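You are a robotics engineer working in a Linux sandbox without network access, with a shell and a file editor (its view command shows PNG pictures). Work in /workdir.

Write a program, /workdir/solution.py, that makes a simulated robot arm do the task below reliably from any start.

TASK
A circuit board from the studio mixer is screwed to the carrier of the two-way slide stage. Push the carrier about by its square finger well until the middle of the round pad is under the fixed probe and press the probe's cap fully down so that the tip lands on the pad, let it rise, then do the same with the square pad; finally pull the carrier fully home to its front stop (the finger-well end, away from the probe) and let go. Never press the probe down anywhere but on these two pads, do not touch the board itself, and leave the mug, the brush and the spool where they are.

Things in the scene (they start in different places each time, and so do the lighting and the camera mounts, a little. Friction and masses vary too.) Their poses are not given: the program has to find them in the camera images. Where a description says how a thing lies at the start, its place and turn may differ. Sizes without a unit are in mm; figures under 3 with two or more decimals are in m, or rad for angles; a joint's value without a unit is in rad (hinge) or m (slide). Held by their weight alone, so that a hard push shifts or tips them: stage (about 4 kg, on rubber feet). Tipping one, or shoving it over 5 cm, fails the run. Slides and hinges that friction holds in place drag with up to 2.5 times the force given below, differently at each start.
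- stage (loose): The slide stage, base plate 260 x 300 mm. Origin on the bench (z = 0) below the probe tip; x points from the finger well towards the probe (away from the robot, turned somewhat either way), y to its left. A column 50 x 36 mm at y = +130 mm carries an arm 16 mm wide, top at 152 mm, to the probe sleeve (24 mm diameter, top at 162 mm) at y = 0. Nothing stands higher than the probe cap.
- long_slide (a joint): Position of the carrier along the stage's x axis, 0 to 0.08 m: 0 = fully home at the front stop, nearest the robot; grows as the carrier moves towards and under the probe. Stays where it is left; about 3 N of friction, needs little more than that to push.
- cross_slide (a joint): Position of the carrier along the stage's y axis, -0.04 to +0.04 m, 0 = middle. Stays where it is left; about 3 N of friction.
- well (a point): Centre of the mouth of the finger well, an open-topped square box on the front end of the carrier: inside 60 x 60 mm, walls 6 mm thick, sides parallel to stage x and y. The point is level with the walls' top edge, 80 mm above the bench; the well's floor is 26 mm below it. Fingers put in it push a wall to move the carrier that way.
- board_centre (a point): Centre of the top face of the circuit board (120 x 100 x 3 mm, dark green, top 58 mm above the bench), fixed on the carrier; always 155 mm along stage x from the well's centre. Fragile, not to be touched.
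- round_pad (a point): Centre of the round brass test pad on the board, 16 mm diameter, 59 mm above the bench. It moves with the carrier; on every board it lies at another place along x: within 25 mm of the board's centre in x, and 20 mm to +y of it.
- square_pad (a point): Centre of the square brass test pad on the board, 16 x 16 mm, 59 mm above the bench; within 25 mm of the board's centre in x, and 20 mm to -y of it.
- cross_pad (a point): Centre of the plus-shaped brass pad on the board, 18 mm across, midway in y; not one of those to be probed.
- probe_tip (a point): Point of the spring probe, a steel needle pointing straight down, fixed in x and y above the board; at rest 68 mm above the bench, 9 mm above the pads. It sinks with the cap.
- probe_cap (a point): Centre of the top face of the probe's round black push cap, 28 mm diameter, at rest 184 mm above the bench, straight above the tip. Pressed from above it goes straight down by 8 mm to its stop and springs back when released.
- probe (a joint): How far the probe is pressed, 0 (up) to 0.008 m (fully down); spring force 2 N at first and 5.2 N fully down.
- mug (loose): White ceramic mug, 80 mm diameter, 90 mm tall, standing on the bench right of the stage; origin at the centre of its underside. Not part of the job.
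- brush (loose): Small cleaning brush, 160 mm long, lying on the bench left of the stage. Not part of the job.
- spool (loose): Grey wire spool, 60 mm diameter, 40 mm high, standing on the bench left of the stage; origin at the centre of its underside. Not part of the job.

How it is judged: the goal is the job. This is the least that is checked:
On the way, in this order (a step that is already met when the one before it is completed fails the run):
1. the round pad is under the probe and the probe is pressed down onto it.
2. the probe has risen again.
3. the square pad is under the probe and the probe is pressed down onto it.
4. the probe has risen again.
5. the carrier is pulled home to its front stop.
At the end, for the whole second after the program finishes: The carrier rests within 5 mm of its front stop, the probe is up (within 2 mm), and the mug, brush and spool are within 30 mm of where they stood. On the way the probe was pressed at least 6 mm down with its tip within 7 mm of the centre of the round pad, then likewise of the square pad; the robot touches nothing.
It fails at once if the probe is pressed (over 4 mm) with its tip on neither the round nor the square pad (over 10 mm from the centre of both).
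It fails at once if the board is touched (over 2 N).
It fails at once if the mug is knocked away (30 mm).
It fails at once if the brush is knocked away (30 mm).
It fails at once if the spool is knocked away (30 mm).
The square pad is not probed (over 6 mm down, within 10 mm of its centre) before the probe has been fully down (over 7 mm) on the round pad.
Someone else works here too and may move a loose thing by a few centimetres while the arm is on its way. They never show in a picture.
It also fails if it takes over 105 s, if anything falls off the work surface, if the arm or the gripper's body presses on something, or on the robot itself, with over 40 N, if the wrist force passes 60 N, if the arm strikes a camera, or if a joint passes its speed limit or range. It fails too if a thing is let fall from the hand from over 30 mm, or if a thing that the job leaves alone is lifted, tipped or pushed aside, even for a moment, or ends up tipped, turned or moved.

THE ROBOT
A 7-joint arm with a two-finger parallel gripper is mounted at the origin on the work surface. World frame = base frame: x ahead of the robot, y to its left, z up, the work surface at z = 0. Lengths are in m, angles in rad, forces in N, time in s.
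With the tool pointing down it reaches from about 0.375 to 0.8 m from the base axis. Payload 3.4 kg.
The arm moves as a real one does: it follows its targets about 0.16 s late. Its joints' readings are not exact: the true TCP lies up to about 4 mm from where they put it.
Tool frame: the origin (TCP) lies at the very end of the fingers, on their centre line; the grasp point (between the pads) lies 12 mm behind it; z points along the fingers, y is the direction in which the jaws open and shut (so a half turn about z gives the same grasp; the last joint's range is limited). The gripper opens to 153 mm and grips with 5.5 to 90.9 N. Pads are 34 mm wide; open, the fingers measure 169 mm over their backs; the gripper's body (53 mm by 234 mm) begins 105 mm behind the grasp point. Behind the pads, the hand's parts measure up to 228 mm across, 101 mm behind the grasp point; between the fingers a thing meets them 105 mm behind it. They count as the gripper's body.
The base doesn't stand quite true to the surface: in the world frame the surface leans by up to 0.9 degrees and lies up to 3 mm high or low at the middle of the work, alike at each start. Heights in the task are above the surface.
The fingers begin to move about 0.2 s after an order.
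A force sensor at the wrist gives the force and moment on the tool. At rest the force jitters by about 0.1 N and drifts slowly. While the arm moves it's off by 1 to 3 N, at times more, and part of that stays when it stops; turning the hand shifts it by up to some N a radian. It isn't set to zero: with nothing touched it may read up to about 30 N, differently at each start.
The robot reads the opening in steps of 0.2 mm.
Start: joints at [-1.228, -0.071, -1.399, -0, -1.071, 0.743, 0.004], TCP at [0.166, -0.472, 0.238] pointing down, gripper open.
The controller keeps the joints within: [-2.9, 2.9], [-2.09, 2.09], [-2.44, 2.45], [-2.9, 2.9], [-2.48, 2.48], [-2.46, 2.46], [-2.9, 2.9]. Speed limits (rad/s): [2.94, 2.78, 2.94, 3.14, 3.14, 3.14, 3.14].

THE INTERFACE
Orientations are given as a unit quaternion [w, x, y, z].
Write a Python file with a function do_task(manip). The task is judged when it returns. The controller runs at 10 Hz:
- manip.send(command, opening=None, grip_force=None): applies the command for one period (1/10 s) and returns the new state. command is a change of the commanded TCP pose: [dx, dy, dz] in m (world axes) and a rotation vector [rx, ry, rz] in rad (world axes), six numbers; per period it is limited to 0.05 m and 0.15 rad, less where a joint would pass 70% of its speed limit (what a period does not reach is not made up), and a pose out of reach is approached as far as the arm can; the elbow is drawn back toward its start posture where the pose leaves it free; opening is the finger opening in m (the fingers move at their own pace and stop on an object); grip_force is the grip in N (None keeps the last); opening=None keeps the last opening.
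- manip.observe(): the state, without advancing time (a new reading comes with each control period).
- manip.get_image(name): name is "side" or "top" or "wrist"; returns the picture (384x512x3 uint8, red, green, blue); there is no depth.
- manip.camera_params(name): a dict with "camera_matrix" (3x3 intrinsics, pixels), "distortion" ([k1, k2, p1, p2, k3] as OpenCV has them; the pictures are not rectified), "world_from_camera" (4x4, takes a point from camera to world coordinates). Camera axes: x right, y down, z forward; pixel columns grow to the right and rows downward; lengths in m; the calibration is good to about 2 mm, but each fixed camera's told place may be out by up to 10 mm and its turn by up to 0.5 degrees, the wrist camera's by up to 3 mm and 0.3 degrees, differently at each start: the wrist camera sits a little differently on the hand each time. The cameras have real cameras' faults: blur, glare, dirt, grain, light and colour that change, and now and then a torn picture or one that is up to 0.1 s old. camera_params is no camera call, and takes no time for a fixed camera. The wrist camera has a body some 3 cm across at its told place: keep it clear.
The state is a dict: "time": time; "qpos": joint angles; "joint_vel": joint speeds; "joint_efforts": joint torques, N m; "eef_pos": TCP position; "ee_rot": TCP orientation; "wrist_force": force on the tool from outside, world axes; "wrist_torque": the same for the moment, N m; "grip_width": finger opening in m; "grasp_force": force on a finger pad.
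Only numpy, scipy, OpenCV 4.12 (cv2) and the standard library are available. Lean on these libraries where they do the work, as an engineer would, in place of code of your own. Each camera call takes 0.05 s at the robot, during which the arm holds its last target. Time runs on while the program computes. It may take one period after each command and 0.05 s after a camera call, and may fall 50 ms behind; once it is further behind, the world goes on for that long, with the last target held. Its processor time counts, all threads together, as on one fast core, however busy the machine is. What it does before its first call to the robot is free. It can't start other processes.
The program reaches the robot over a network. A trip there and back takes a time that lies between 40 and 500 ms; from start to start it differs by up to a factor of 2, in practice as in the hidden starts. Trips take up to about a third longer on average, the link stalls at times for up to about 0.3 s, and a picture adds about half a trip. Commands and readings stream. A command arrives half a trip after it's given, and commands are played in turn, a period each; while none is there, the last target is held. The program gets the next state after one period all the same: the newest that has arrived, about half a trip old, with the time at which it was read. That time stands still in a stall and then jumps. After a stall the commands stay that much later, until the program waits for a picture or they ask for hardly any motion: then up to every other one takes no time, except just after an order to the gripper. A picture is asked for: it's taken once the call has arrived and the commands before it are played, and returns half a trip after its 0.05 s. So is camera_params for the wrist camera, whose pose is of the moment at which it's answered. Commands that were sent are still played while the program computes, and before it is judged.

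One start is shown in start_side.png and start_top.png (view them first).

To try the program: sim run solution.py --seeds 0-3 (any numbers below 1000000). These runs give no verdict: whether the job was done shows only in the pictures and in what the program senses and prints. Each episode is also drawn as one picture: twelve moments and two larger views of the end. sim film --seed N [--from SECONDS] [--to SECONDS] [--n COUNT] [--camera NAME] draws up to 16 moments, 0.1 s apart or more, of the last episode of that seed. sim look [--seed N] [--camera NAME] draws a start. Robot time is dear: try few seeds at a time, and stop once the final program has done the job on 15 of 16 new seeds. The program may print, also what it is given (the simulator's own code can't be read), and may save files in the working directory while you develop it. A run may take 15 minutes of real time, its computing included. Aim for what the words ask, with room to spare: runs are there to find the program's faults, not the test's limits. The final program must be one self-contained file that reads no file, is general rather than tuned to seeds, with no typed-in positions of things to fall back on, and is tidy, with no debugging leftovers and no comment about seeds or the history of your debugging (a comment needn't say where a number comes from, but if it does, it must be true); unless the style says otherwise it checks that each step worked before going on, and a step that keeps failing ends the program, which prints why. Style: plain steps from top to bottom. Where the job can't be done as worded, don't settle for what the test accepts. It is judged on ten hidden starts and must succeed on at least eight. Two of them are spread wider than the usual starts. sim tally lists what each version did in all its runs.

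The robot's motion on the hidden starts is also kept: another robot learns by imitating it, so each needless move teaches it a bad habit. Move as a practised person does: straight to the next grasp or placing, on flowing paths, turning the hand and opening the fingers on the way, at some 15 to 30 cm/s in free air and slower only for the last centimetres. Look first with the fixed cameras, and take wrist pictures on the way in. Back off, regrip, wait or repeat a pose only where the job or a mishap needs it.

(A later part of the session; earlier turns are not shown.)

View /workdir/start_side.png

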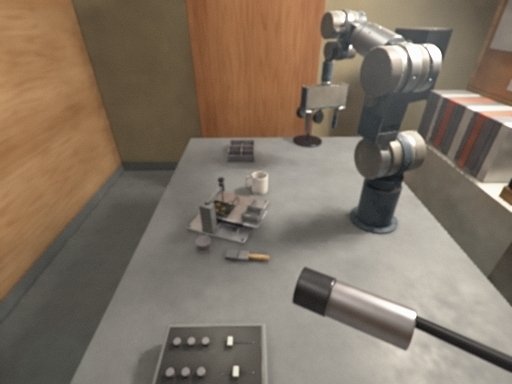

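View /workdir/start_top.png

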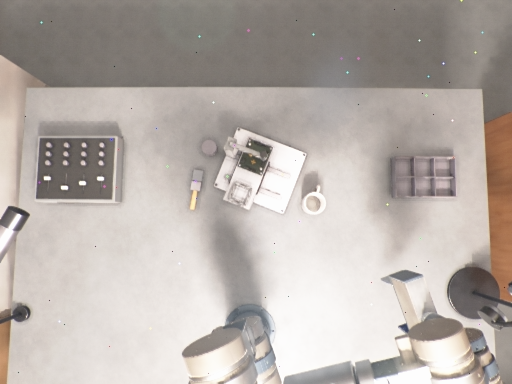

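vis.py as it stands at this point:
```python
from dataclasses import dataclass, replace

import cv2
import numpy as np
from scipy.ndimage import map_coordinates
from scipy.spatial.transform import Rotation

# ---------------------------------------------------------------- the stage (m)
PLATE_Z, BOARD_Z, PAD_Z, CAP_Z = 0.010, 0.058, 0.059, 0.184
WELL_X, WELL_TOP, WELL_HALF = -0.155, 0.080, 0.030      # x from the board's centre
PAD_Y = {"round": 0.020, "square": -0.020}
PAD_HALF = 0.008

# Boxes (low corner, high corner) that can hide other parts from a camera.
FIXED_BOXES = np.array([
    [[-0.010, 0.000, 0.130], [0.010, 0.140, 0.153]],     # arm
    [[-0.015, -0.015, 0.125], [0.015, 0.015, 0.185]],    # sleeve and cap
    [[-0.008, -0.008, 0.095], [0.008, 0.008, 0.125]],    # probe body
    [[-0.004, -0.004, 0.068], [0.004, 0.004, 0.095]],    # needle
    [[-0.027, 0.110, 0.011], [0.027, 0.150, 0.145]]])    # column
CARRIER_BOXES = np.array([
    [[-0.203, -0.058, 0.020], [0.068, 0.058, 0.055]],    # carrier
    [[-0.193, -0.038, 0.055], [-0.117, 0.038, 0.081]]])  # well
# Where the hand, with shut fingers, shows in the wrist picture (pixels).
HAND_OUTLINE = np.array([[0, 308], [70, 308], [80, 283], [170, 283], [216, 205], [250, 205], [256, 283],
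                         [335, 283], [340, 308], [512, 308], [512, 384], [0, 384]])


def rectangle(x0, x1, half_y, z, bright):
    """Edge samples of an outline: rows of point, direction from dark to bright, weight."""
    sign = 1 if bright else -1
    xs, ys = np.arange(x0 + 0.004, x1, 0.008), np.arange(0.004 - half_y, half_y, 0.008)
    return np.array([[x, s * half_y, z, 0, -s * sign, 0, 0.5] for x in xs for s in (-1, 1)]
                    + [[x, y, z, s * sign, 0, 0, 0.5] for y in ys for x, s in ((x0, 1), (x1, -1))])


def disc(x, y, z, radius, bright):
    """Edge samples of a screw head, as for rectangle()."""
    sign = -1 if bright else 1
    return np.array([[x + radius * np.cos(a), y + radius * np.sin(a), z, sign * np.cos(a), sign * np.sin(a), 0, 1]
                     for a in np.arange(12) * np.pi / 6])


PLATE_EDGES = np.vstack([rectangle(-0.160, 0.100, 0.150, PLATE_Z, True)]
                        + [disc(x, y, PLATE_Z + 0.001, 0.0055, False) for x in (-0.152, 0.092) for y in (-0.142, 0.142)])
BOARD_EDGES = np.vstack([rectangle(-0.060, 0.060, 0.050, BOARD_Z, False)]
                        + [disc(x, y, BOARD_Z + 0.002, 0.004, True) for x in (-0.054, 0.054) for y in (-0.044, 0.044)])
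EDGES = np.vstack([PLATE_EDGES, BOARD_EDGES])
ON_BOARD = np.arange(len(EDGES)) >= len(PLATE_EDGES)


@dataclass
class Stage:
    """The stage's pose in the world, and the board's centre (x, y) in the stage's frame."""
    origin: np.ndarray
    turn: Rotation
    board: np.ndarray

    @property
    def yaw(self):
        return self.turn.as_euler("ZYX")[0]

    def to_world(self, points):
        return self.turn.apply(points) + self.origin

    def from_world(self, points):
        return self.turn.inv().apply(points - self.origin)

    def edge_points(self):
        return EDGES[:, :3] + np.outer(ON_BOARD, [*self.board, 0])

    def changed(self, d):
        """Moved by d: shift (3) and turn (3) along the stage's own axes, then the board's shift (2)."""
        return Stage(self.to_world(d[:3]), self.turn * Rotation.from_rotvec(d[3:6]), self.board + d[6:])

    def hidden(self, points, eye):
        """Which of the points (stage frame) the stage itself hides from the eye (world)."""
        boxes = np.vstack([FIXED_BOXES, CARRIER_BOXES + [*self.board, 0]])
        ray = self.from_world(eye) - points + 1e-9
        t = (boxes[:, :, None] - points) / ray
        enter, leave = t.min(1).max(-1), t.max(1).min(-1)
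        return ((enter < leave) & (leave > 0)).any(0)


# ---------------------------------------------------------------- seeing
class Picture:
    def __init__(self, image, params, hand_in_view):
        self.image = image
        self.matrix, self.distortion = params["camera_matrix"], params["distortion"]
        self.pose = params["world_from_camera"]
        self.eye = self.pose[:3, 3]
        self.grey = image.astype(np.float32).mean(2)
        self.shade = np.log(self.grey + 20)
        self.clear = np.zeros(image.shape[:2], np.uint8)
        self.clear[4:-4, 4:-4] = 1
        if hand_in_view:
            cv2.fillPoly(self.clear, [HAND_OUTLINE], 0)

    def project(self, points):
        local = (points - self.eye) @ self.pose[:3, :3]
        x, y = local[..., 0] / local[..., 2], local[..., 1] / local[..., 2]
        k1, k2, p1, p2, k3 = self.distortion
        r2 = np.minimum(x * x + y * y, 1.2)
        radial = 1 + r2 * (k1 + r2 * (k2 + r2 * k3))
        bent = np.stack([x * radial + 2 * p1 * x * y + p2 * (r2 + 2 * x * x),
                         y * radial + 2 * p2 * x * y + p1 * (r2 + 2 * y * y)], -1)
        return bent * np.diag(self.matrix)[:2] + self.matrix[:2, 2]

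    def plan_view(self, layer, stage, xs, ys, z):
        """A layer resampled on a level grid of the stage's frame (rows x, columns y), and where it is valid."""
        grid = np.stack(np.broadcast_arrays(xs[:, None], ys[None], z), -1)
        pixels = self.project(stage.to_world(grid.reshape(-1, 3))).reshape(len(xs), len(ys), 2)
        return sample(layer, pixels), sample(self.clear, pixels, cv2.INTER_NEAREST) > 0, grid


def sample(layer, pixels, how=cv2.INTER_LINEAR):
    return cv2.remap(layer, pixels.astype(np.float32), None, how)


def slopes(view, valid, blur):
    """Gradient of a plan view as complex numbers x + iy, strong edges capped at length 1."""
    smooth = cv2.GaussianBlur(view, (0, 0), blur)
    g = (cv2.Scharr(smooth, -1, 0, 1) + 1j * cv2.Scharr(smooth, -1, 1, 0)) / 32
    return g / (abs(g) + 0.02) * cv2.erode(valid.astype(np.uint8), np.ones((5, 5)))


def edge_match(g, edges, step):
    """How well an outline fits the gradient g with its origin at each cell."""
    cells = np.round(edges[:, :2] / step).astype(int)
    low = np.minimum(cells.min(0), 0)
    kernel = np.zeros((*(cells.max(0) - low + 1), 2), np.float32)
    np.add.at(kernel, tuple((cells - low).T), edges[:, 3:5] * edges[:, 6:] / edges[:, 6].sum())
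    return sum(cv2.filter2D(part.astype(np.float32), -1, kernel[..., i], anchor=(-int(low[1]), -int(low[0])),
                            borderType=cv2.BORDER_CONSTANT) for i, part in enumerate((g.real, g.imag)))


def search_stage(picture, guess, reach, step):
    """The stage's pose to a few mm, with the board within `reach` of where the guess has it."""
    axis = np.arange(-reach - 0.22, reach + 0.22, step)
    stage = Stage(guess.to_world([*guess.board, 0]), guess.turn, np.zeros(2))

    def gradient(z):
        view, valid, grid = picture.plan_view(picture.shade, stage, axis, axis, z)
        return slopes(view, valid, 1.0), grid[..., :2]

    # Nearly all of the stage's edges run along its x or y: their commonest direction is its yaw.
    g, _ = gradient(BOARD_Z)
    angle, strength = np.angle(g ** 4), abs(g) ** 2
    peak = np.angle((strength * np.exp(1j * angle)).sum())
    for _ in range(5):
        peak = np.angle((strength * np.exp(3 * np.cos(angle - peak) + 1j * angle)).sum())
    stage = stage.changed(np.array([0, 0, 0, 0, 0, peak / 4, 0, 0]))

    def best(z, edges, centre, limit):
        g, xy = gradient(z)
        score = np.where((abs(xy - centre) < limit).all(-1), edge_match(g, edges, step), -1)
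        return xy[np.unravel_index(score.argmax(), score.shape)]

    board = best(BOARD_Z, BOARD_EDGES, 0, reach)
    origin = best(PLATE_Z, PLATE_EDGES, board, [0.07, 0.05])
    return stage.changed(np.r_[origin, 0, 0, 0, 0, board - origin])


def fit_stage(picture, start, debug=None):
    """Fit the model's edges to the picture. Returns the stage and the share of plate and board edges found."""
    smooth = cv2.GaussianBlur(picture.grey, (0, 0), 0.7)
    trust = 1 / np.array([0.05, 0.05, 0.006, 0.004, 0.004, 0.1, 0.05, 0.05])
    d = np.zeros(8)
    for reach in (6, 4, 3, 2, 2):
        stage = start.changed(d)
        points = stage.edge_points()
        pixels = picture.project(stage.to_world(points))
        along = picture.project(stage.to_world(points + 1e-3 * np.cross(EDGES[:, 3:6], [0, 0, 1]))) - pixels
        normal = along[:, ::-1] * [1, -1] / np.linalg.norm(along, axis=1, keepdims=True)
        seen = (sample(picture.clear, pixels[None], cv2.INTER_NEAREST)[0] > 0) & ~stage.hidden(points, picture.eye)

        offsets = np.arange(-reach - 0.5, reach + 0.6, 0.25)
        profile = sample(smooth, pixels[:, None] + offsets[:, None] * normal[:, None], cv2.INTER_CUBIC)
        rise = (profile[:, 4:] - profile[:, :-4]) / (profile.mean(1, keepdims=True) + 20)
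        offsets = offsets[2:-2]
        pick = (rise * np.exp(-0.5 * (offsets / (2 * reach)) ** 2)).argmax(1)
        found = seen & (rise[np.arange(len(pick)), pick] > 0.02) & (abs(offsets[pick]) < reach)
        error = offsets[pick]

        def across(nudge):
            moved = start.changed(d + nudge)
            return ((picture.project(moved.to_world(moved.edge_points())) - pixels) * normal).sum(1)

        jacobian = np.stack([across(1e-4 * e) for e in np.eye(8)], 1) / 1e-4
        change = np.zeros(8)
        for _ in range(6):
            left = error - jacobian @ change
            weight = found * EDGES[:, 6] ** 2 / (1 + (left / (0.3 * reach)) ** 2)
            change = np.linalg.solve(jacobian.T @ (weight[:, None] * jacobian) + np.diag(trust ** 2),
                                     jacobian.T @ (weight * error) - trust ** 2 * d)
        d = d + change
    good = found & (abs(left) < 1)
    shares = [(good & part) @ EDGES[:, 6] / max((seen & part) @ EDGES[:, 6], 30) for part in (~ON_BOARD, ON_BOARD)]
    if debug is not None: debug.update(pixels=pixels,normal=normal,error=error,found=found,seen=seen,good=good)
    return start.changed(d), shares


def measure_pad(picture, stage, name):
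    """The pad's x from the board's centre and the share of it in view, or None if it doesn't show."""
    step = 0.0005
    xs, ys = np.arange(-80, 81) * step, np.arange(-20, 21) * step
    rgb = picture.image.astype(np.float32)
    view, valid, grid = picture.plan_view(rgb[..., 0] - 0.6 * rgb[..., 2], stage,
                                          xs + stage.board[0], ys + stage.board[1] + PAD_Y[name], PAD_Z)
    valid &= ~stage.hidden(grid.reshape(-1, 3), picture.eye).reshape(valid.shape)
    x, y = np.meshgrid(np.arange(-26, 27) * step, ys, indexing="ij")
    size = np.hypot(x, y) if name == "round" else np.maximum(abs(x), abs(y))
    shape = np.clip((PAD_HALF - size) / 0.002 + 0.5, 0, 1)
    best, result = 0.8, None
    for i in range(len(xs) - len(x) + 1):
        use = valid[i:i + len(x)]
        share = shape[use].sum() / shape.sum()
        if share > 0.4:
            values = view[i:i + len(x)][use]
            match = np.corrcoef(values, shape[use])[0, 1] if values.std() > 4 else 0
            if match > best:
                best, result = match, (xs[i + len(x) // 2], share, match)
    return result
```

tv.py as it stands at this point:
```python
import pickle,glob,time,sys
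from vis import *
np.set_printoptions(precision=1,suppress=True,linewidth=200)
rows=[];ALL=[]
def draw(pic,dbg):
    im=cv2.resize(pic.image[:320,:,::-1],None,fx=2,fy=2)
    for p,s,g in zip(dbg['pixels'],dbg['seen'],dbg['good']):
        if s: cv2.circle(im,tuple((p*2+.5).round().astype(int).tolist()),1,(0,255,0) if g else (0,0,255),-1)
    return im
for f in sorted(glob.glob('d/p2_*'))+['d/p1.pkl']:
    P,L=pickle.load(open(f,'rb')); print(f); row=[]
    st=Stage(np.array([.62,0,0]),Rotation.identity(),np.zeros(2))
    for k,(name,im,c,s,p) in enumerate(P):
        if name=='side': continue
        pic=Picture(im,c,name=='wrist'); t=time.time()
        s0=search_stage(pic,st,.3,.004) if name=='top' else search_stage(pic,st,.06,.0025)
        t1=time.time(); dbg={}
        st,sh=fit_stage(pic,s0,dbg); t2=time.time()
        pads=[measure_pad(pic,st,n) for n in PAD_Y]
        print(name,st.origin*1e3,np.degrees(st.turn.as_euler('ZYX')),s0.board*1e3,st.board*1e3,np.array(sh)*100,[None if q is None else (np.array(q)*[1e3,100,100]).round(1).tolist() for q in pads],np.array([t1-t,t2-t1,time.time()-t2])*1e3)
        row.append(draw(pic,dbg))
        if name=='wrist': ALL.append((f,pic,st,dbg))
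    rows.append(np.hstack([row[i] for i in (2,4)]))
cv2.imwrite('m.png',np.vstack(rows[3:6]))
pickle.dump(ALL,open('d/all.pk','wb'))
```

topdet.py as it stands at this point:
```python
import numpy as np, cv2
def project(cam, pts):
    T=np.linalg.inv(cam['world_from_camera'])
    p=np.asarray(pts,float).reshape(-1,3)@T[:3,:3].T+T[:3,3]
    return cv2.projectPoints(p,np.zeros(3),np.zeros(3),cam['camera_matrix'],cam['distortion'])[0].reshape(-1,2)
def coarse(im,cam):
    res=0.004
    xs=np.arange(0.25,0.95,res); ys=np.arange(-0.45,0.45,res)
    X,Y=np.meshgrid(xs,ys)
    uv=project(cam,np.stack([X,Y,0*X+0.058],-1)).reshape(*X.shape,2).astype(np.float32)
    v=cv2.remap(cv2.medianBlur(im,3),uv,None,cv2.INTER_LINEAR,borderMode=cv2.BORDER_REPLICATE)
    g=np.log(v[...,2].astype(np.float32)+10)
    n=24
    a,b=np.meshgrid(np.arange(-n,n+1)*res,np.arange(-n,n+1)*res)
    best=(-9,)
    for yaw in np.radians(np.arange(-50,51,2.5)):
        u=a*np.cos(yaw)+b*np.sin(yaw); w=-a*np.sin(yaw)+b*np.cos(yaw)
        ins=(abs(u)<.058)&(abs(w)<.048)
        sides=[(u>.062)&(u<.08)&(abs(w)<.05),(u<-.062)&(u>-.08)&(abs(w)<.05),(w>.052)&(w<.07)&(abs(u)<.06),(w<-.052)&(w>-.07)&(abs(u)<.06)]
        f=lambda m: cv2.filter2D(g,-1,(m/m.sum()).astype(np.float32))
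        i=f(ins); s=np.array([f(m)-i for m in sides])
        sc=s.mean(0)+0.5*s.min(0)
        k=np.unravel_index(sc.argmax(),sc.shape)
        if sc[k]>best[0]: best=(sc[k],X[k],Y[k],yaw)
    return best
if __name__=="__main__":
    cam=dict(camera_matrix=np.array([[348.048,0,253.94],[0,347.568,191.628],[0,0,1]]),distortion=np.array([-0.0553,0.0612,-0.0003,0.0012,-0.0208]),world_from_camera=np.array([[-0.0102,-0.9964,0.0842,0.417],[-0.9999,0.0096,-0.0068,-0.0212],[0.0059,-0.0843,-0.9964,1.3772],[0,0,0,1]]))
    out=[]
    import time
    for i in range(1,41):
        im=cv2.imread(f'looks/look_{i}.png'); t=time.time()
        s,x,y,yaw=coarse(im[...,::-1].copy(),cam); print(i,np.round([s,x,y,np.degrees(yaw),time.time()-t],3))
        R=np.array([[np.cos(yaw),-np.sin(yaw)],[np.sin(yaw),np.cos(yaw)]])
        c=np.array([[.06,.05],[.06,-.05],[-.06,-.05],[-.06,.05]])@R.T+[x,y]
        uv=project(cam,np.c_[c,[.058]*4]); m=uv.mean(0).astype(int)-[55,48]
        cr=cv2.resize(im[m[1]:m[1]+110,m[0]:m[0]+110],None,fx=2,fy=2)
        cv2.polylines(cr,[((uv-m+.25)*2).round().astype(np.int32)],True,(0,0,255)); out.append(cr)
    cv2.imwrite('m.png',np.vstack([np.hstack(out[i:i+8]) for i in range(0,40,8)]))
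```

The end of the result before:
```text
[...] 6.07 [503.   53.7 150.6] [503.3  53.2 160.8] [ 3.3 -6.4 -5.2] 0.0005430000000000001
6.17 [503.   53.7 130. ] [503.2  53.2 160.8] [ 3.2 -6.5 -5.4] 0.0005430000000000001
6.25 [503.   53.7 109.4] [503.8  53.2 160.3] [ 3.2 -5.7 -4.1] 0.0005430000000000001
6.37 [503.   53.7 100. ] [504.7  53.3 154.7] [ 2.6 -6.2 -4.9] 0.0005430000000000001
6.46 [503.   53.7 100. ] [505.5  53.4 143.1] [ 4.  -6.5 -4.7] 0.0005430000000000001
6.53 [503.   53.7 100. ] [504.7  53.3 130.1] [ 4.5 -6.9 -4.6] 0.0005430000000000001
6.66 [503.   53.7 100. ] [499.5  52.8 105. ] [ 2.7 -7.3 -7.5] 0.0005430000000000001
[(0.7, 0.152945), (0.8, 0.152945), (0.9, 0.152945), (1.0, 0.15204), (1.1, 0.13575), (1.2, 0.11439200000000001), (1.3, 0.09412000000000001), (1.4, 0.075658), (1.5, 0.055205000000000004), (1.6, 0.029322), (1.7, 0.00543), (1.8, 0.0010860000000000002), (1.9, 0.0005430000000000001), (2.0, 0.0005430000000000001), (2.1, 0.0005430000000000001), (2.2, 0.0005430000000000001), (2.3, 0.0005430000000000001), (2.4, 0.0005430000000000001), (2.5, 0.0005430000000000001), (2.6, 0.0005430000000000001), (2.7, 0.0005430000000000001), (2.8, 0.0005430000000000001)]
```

```bash
cd /workdir; python3 - <<'E'
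s=open('vis.py').read()
s=s.replace("PLATE_Z, BOARD_Z, PAD_Z, CAP_Z = 0.010,","PLATE_Z, BOARD_Z, PAD_Z, CAP_Z = 0.011,")
s=s.replace("disc(x, y, PLATE_Z + 0.001, 0.0055, False) for x in (-0.152, 0.092) for y in (-0.142, 0.142)","disc(x, y, 0.013, 0.005, False) for x in (-0.1515, 0.0915) for y in (-0.1417, 0.1417)")
s=s.replace("rectangle(-0.060, 0.060, 0.050, BOARD_Z, False)","rectangle(-0.0605, 0.0605, 0.0505, BOARD_Z, False)")
s=s.replace("disc(x, y, BOARD_Z + 0.002, 0.004, True) for x in (-0.054, 0.054) for y in (-0.044, 0.044)","disc(x, y, 0.061, 0.004, True) for x in (-0.0526, 0.0526) for y in (-0.0444, 0.0444)")
s=s.replace("0.110, 0.011]","0.110, 0.014]")
s=s.replace('''def search_stage(''','''def spot_board(picture):
    """A first guess from a fixed camera: the board-sized patch that is darker than what lies on all its sides."""
    step = 0.004
    level = Stage(np.zeros(3), Rotation.identity(), np.zeros(2))
    view, _, grid = picture.plan_view(picture.shade, level, np.arange(0.35, 0.95, step), np.arange(-0.45, 0.45, step), BOARD_Z)
    x, y = np.mgrid[-24:25, -24:25] * step
    radius, sector = np.hypot(x, y), np.round(np.arctan2(y, x) / (np.pi / 2)) % 4

    def mean(mask):
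        return cv2.filter2D(view, -1, (mask / mask.sum()).astype(np.float32))

    contrast = np.array([mean((abs(radius - 0.085) < 0.012) & (sector == k)) for k in range(4)]) - mean(radius < 0.052)
    score = contrast.mean(0) + contrast.min(0)
    return replace(level, origin=grid[np.unravel_index(score.argmax(), score.shape)] * [1, 1, 0])


def search_stage(''')
open('vis.py','w').write(s)
s=open('tv.py').read()
s=s.replace("search_stage(pic,st,.3,.004)","search_stage(pic,spot_board(pic),.04,.004)")
open('tv.py','w').write(s)
E
python3 tv.py | cut -c1-150
cat > tt.py <<'E'
from vis import *
import sys
np.set_printoptions(precision=1,suppress=True,linewidth=200)
cam=dict(camera_matrix=np.array([[348.048,0,253.94],[0,347.568,191.628],[0,0,1]]),distortion=np.array([-0.0553,0.0612,-0.0003,0.0012,-0.0208]),world_from_camera=np.array([[-0.0102,-0.9964,0.0842,0.417],[-0.9999,0.0096,-0.0068,-0.0212],[0.0059,-0.0843,-0.9964,1.3772],[0,0,0,1]]))
out=[];a=int(sys.argv[1])
for i in range(a,a+40):
    im=cv2.imread(f'looks/look_{i}.png'); pic=Picture(im[...,::-1].copy(),cam,False)
    g=spot_board(pic); st=search_stage(pic,g,.04,.004); dbg={}; s2,sh=fit_stage(pic,st,dbg)
    print(i,st.origin*1e3,round(np.degrees(st.yaw)),s2.board*1e3,np.array(sh)*100)
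    uv=pic.project(s2.to_world(s2.edge_points())); m=pic.project(g.origin).astype(int)-[55,48]
    cr=cv2.resize(im[m[1]:m[1]+110,m[0]:m[0]+110],None,fx=2,fy=2)
    for p in ((uv-m+.25)*2).round().astype(int): cv2.circle(cr,tuple(p.tolist()),0,(0,0,255))
    out.append(cr)
cv2.imwrite('m.png',np.vstack([np.hstack(out[i:i+8]) for i in range(0,40,8)]))
E
python3 tt.py 1
cat > occ.py <<'E'
from vis import *
rng=np.random.default_rng(0)
C=[(x,y,h) for x in(-.15,-.12,-.08,-.04) for y,h in((0,0),(-.08,0),(-.08,-.5),(-.14,-.5),(-.14,0))]
gx,gy=np.mgrid[-3:4,-3:4]*.002; V=[]
for t in range(600):
    b=np.array([rng.uniform(-.045,.035),rng.uniform(.01,.035)]); st=Stage(np.zeros(3),Rotation.identity(),b); px=rng.uniform(-.025,.025)
    p=np.c_[gx.ravel()+b[0]+px,gy.ravel()+b[1]+.02,0*gx.ravel()+.059]
    V.append([1-st.hidden(p,np.r_[b+[x,y],.448]+Rotation.from_euler('z',h).apply([.082,-.014,0])).mean()>.7 for x,y,h in C])
V=np.array(V)
for c,v in zip(C,V.T):
    j=(V|v[:,None]).mean(0); print(c,v.mean().round(2),C[j.argmax()],j.max().round(2))
E
python3 occ.py
```

View /workdir/m.png

```text
d/p2_0.582_0.192.pkl
top [618.3 204.8 -11.1] [17.  0. -0.] [-24.  20.] [-25.   20.5] [95.7 40.5] [None, None] [31.3  7.9 20.4]
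wrist [622.5 206.4  -6.4] [17.5  0.1  0. ] [-40.   17.5] [-40.5  14.9] [98.4 96.9] [[-5.0, 100.0, 94.9], [-23.0, 100.0, 95.6]] [37.   7.3 19.1]
wrist [619.8 207.9  -5.7] [18.1  0.  -0. ] [-40.  15.] [-40.6  14.7] [ 97.5 100. ] [[-4.5, 100.0, 95.5], [-23.0, 100.0, 94.8]] [39.7  7.9 22.1]
wrist [623.8 204.5  -6.1] [17.   0.1 -0.1] [-40.   17.5] [-40.9  15. ] [100. 100.] [[-5.0, 100.0, 96.4], [-23.0, 100.0, 95.0]] [44.7  8.7 22.1]
wrist [630.2 209.1   1.2] [17.5  0.  -0.1] [-40.  15.] [-41.6  14.9] [95.9 97.3] [None, [-22.5, 100.0, 97.8]] [43.  8. 16.]
wrist [614.3 203.3  -9.3] [17.4  0.  -0.1] [-42.5  15. ] [-40.4  14.7] [100. 100.] [[-5.0, 100.0, 96.9], [-23.0, 100.0, 95.8]] [41.8  7.9 21.5]
wrist [622.1 206.2  -4.1] [17.5 -0.1 -0.1] [-40.   17.5] [-40.7  14.8] [100. 100.] [[-4.5, 88.7, 96.2], [-23.0, 91.9, 93.6]] [42.1  8.6 21.8]
d/p2_0.602_-0.020.pkl
top [635.1 -34.6  -8.6] [-11.   0.  -0.] [-36.   4.] [-36.6  18.3] [98.1 84.2] [[-1.5, 100.0, 92.1], [-18.0, 100.0, 89.5]] [27.6  7.9 23.8]
wrist [638.6 -24.2  -2. ] [-10.8   0.    0. ] [-35.  20.] [-37.5  16.9] [99.2 98.4] [[-2.0, 100.0, 93.4], [-17.5, 100.0, 96.1]] [39.4  8.5 25. ]
wrist [635.  -22.4  -2.1] [-10.2  -0.   -0. ] [-40.  20.] [-37.4  16.6] [ 96.1 100. ] [[-1.5, 100.0, 95.1], [-17.5, 100.0, 96.2]] [37.3  8.5 23.3]
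wrist [637.1 -26.3  -3. ] [-11.2  -0.   -0. ] [-32.5  17.5] [-37.6  16.9] [100. 100.] [[-2.0, 100.0, 95.2], [-17.5, 100.0, 96.3]] [42.   7.9 24.2]
wrist [644.6 -23.8   4. ] [-10.7  -0.1  -0. ] [-30.  15.] [-38.3  16.4] [97.  86.5] [None, [-17.0, 97.9, 98.2]] [42.4  8.2 18.7]
wrist [633.3 -25.6   9.4] [-12.6  -0.    0. ] [-45.  15.] [-42.9  14.4] [50.5 59. ] [[-6.5, 100.0, 89.2], [-20.0, 100.0, 96.4]] [43.3  8.2 24. ]
wrist [634.  -24.   -0.5] [-10.6  -0.1  -0. ] [-37.5  15. ] [-37.2  16.8] [ 96.6 100. ] [[-2.0, 75.0, 96.3], [-17.0, 68.1, 96.4]] [43.2  8.7 18.6]
d/p2_0.606_0.016.pkl
top [597.5   3.7 -12.9] [-19.4   0.   -0. ] [16. 16.] [18.9 19.7] [98.1 43.6] [None, None] [28.2  7.8 15. ]
wrist [608.9   5.7  -5.9] [-18.7  -0.   -0. ] [ 7.5 15. ] [ 3.9 14.1] [99.4 98.5] [None, [-16.5, 100.0, 96.3]] [37.4  8.2 15.4]
wrist [606.4   6.1  -5.6] [-18.4  -0.   -0.1] [ 5.  12.5] [ 3.9 14.1] [98.  99.3] [[15.5, 100.0, 95.9], [-16.5, 82.3, 96.7]] [34.6  8.  17. ]
wrist [607.2   3.1  -6.7] [-19.    0.   -0.1] [ 5. 10.] [ 4.  14.2] [ 93.2 100. ] [None, [-17.0, 73.3, 96.8]] [41.7  8.5 16.5]
wrist [616.9   7.3   1.2] [-18.5  -0.   -0. ] [15. 15.] [ 3.2 13.5] [96.2 97.2] [None, [-18.5, 42.2, 81.7]] [40.   7.9 14.6]
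wrist [597.2   3.5 -10.7] [-18.5  -0.   -0.1] [12.5 20. ] [20.4 20.2] [90.9 40. ] [None, None] [39.9  8.1 14.3]
wrist [605.    5.1  -4.4] [-18.4  -0.1  -0.1] [ 2.5 12.5] [ 3.8 14. ] [ 89.4 100. ] [[15.0, 100.0, 96.9], None] [41.   7.8 17.7]
d/p2_0.638_0.244.pkl
top [665.5 217.1  -8.6] [ 2.5  0.  -0. ] [-28.  24.] [-33.9  23.7] [98.6 34.8] [None, None] [28.1  8.1 24.5]
wrist [667.9 223.5  -3.9] [ 2.6  0.  -0.1] [-20.  35.] [-20.5  32.7] [96.2 99.1] [[-24.5, 100.0, 94.8], [16.5, 77.7, 95.6]] [38.3  8.2 23.5]
wrist [664.3 222.   -4. ] [ 3.2  0.  -0.2] [-20.  35.] [-20.6  32.8] [ 99. 100.] [[-24.5, 100.0, 95.4], None] [37.   7.7 15.7]
wrist [666.6 219.   -5.6] [ 2.2  0.1 -0.2] [-22.5  32.5] [-20.4  33.2] [ 99.1 100. ] [[-24.5, 100.0, 95.1], [16.5, 57.3, 95.6]] [41.1  8.  21.8]
wrist [673.  225.3   1.1] [ 2.7  0.1 -0.1] [-20.   32.5] [-21.   32.4] [100. 100.] [[-24.0, 85.3, 94.8], None] [41.7  8.  15.9]
wrist [658.5 217.5  -8.1] [ 2.7  0.1 -0.2] [-20.   32.5] [-20.   33.5] [ 98.1 100. ] [[-24.5, 100.0, 94.8], [16.5, 67.9, 95.8]] [42.6  8.1 23.9]
wrist [664.7 220.6  -2. ] [ 2.7  0.1 -0.2] [-20.   32.5] [-20.9  32.9] [98.5 98.5] [[-24.5, 98.3, 96.3], None] [43.3  8.9 17.2]
d/p2_0.666_0.008.pkl
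top [648.9 -11.8  -7.1] [-32.4   0.   -0. ] [ 8. 28.] [ 2.5 28.4] [98.1 91.9] [[-16.0, 100.0, 91.3], [-22.0, 100.0, 89.0]] [27.4  7.9 22.9]
wrist [640.1  -9.7  -4. ] [-32.3   0.   -0. ] [ 2.5 27.5] [ 3.4 28. ] [89.1 95.3] [[-16.0, 99.1, 95.6], [-23.0, 100.0, 96.1]] [39.1  9.5 20.2]
wrist [636.9 -10.2  -3.9] [-31.6  -0.   -0.1] [ 5.  27.5] [ 3.1 28. ] [98. 98.] [None, None] [39.7  8.3 17.7]
wrist [637.1 -13.7  -4.6] [-32.7  -0.   -0.1] [10. 25.] [ 2.8 28.2] [ 98.5 100. ] [[-16.0, 93.8, 95.9], [-22.5, 92.7, 96.1]] [44.4  8.6 17.9]
wrist [646.7  -9.4   2.7] [-32.2  -0.1  -0.1] [ 2.5 25. ] [ 2.2 26.7] [86.9 97.4] [[-15.5, 100.0, 96.7], [-22.0, 100.0, 97.8]] [44.9  8.2 21.5]
wrist [627.3 -14.1  -8.1] [-32.3  -0.1  -0.1] [ 2.5 27.5] [ 3.5 28.8] [98.2 97.3] [[-16.5, 100.0, 96.7], [-22.5, 100.0, 96.2]] [49.4  8.4 19.7]
wrist [634.9 -10.3  -1.8] [-32.1  -0.1  -0.1] [ 2.5 30. ] [ 3.2 27.7] [96.3 97.4] [[-15.0, 40.2, 95.3], None] [44.2  8.2 22.4]
d/p2_0.698_0.052.pkl
top [663.1  26.9  -9. ] [ 2.4  0.  -0. ] [32. 28.] [34.1 24.6] [96.9 84.6] [[8.0, 100.0, 89.8], None] [29.8  8.4 24.4]
wrist [668.   36.2  -1.2] [ 2.5 -0.  -0.2] [37.5 27.5] [34.6 23.4] [90.7 96.6] [[9.0, 73.6, 96.2], [-8.5, 92.3, 95.9]] [39.2  9.4 21.5]
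wrist [664.2  32.9  -1.3] [ 3.   0.1 -0.1] [32.5 25. ] [34.7 23.7] [ 99.5 100. ] [[9.0, 100.0, 95.6], [-8.5, 100.0, 94.0]] [37.5  7.9 23. ]
wrist [668.   30.7  -3. ] [ 2.   0.  -0.1] [35. 25.] [34.7 24. ] [ 99.5 100. ] [[8.5, 100.0, 95.8], [-8.5, 54.7, 96.6]] [46.   9.5 24.8]
wrist [675.2  33.2   3. ] [ 2.3 -0.1 -0.1] [35. 30.] [33.7 24. ] [ 96.3 100. ] [None, None] [47.1  8.4 14.8]
wrist [656.3  31.7  -6.6] [ 2.4  0.  -0.1] [25. 20.] [35.6 23.5] [ 97.5 100. ] [[8.0, 100.0, 97.3], None] [47.5  8.7 19.2]
wrist [663.3  31.4   0.1] [ 2.2  0.  -0.1] [35. 25.] [34.7 23.8] [ 97.3 100. ] [[8.0, 100.0, 95.1], [-10.0, 100.0, 92.3]] [49.5  9.6 26.7]
d/p1.pkl
top [676.8  43.1 -11.1] [-0.3  0.  -0. ] [-8. 24.] [-20.7  15.8] [98.6 87.4] [[16.0, 100.0, 91.4], [-4.5, 100.0, 88.8]] [30.4  8.2 25.7]
wrist [685.3  32.7  -4. ] [0.1 0.1 0. ] [-12.5  17.5] [-20.   16.2] [100. 100.] [[16.5, 75.0, 97.6], [-4.5, 100.0, 96.5]] [38.3  8.5 20.4]
wrist [684.   31.9  -3.7] [0.1 0.1 0. ] [-12.5  20. ] [-20.1  16.2] [ 99.1 100. ] [None, [-4.5, 88.9, 97.8]] [41.1  8.8 17.3]
wrist [684.1  31.8  -2.5] [0.1 0.1 0. ] [-12.5  17.5] [-20.   16.4] [ 96.1 100. ] [None, None] [45.8  8.3 15. ]
wrist [683.8  29.3  -1.5] [0.1 0.1 0. ] [-15.   17.5] [-20.5  16.3] [ 80.4 100. ] [[16.5, 100.0, 98.6], [-4.5, 100.0, 97.6]] [46.   8.4 23. ]
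wrist [687.3  33.   -1.6] [0.1 0.1 0. ] [-20.  20.] [-20.1  16.3] [86.5 94.8] [[17.0, 100.0, 97.5], [-4.5, 100.0, 97.8]] [45.2  8.9 24.3]
wrist [689.9  33.4  -1. ] [0.1 0.1 0. ] [-20.   17.5] [-20.5  16.1] [ 93.1 100. ] [[16.5, 100.0, 96.4], [-4.5, 100.0, 96.4]] [49.6  8.5 24.1]
wrist [685.7  31.9  -3.1] [0.2 0.1 0.1] [-22.5  17.5] [-20.2  16.3] [ 98.1 100. ] [None, [-4.5, 100.0, 96.7]] [50.4  9.8 21.9]
wrist [685.8  31.9  -2.7] [0. 0. 0.] [-20.  20.] [-20.1  16.3] [100. 100.] [[15.5, 40.1, 96.6], [-4.5, 100.0, 96.5]] [47.2  8.5 21.5]
wrist [685.1  31.5  -2.7] [-0.1  0.   0. ] [-20.   17.5] [-20.3  16.4] [100. 100.] [[18.5, 40.1, 92.5], None] [48.4  9.3 17.7]
1 [682.1  22.3   0. ] 1 [-8.4 20.3] [74.6 38.5]
2 [641.5  -9.8   0. ] -32 [ 3.1 27.4] [89.  85.9]
3 [658.9 -59.5   0. ] -14 [-52.3  10.8] [90.4 49.6]
4 [599.4 -22.2   0. ] -19 [ 3.8 13.3] [79.5 78.5]
5 [629.3 202.5   0. ] 16 [-25.3  20. ] [93.8 41.3]
6 [661.7  26.5   0. ] -1 [19.5 17.7] [95.2 38.9]
7 [674.3 182.5   0. ] 1 [-33.4  24.6] [91.9 34.8]
8 [615.4 -33.2   0. ] -16 [11.   6.7] [99.5 38.3]
9 [588.6 -88.    0. ] 13 [12.7 34.5] [89.  81.2]
10 [663.7 -52.9   0. ] -24 [-6.6  3.7] [82.8 75.2]
11 [640.  -49.7   0. ] -19 [-32.2  32.8] [69.4 72.9]
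12 [590.2 198.1   0. ] 0 [-29.1  -0.4] [97.6 42.7]
13 [701.  164.6   0. ] 16 [-51.7  27.8] [85.1 54.6]
14 [692.8 -30.    0. ] -3 [-8.1 14. ] [94.7 48.6]
15 [654.7  70.4   0. ] -31 [-11.3  -3.1] [58.4 40.3]
16 [ 636.9 -140.5    0. ] -19 [-8.8 -3.7] [91.9 44.3]
17 [681.9  11.    0. ] 16 [-29.2  15.7] [97.6 75.2]
18 [574.6 125.9   0. ] -24 [30.  19.9] [83.5 82.6]
19 [657.9 181.    0. ] -12 [-19.4  25. ] [94.3 79.2]
20 [650.5 -32.    0. ] 9 [2.3 8.2] [91.9 44.3]
21 [554.8 -20.5   0. ] -24 [-7.1 28.3] [98.1 44.3]
22 [669.1 -59.7   0. ] 5 [-7.1 38.5] [98.6 80.9]
23 [631.7 -64.4   0. ] -28 [-7.  22.5] [73.2 48.3]
24 [ 620.6 -162.5    0. ] -4 [-13.5  14.9] [97.1 47.2]
25 [ 682.7 -124.6    0. ] 2 [-26.7  14.1] [67.5 53.1]
26 [ 618.5 -106.8    0. ] 1 [32.1 25.5] [85.6 57.9]
27 [662.5   1.7   0. ] 1 [29.1 28.1] [93.8 77. ]
28 [703.1 -23.5   0. ] -21 [-55.    5.5] [84.7 55.2]
29 [666.8  -5.4   0. ] -20 [-35.2   3.2] [98.1 80.3]
30 [ 604.3 -124.2    0. ] -7 [18.4 32.5] [99.  86.7]
31 [679.6 -31.1   0. ] 20 [-5.3 -7.8] [77.  46.3]
32 [651.5 123.    0. ] 20 [26.8 42.5] [99.  46.9]
33 [644.7 106.1   0. ] -6 [15.6 20.4] [99.  36.9]
34 [671.4  40.6   0. ] 10 [-19.   20.5] [83.7 47.2]
35 [619.8  59.    0. ] 19 [-22.6   8.2] [99.5 42. ]
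36 [648.8 -13.3   0. ] -15 [-4.2 10.4] [99.  41.9]
37 [628.3 -91.1   0. ] 13 [-3.  23.5] [96.2 36.8]
38 [ 617.7 -189.1    0. ] -3 [29.3  1.1] [97.1 79.2]
39 [642.8 108.9   0. ] 11 [-12.9  20.4] [63.2 50.3]
40 [673.6  -5.4   0. ] -24 [25.6 39.4] [78.9 42.3]
(-0.15, 0, 0) 0.68 (-0.04, 0, 0) 0.97
(-0.15, -0.08, 0) 0.57 (-0.04, 0, 0) 0.94
(-0.15, -0.08, -0.5) 0.56 (-0.04, 0, 0) 0.95
(-0.15, -0.14, -0.5) 0.56 (-0.04, 0, 0) 0.94
(-0.15, -0.14, 0) 0.55 (-0.04, 0, 0) 0.91
(-0.12, 0, 0) 0.69 (-0.04, 0, 0) 0.91
(-0.12, -0.08, 0) 0.58 (-0.04, 0, 0) 0.88
(-0.12, -0.08, -0.5) 0.54 (-0.04, 0, 0) 0.9
(-0.12, -0.14, -0.5) 0.56 (-0.04, 0, 0) 0.88
(-0.12, -0.14, 0) 0.55 (-0.04, 0, 0) 0.85
(-0.08, 0, 0) 0.7 (-0.15, 0, 0) 0.85
(-0.08, -0.08, 0) 0.59 (-0.15, 0, 0) 0.8
(-0.08, -0.08, -0.5) 0.56 (-0.04, 0, 0) 0.79
(-0.08, -0.14, -0.5) 0.57 (-0.04, 0, 0) 0.79
(-0.08, -0.14, 0) 0.57 (-0.15, 0, 0) 0.79
(-0.04, 0, 0) 0.7 (-0.15, 0, 0) 0.97
(-0.04, -0.08, 0) 0.56 (-0.15, 0, 0) 0.92
(-0.04, -0.08, -0.5) 0.55 (-0.15, 0, 0) 0.85
(-0.04, -0.14, -0.5) 0.56 (-0.15, 0, 0) 0.84
(-0.04, -0.14, 0) 0.53 (-0.15, 0, 0) 0.9
```

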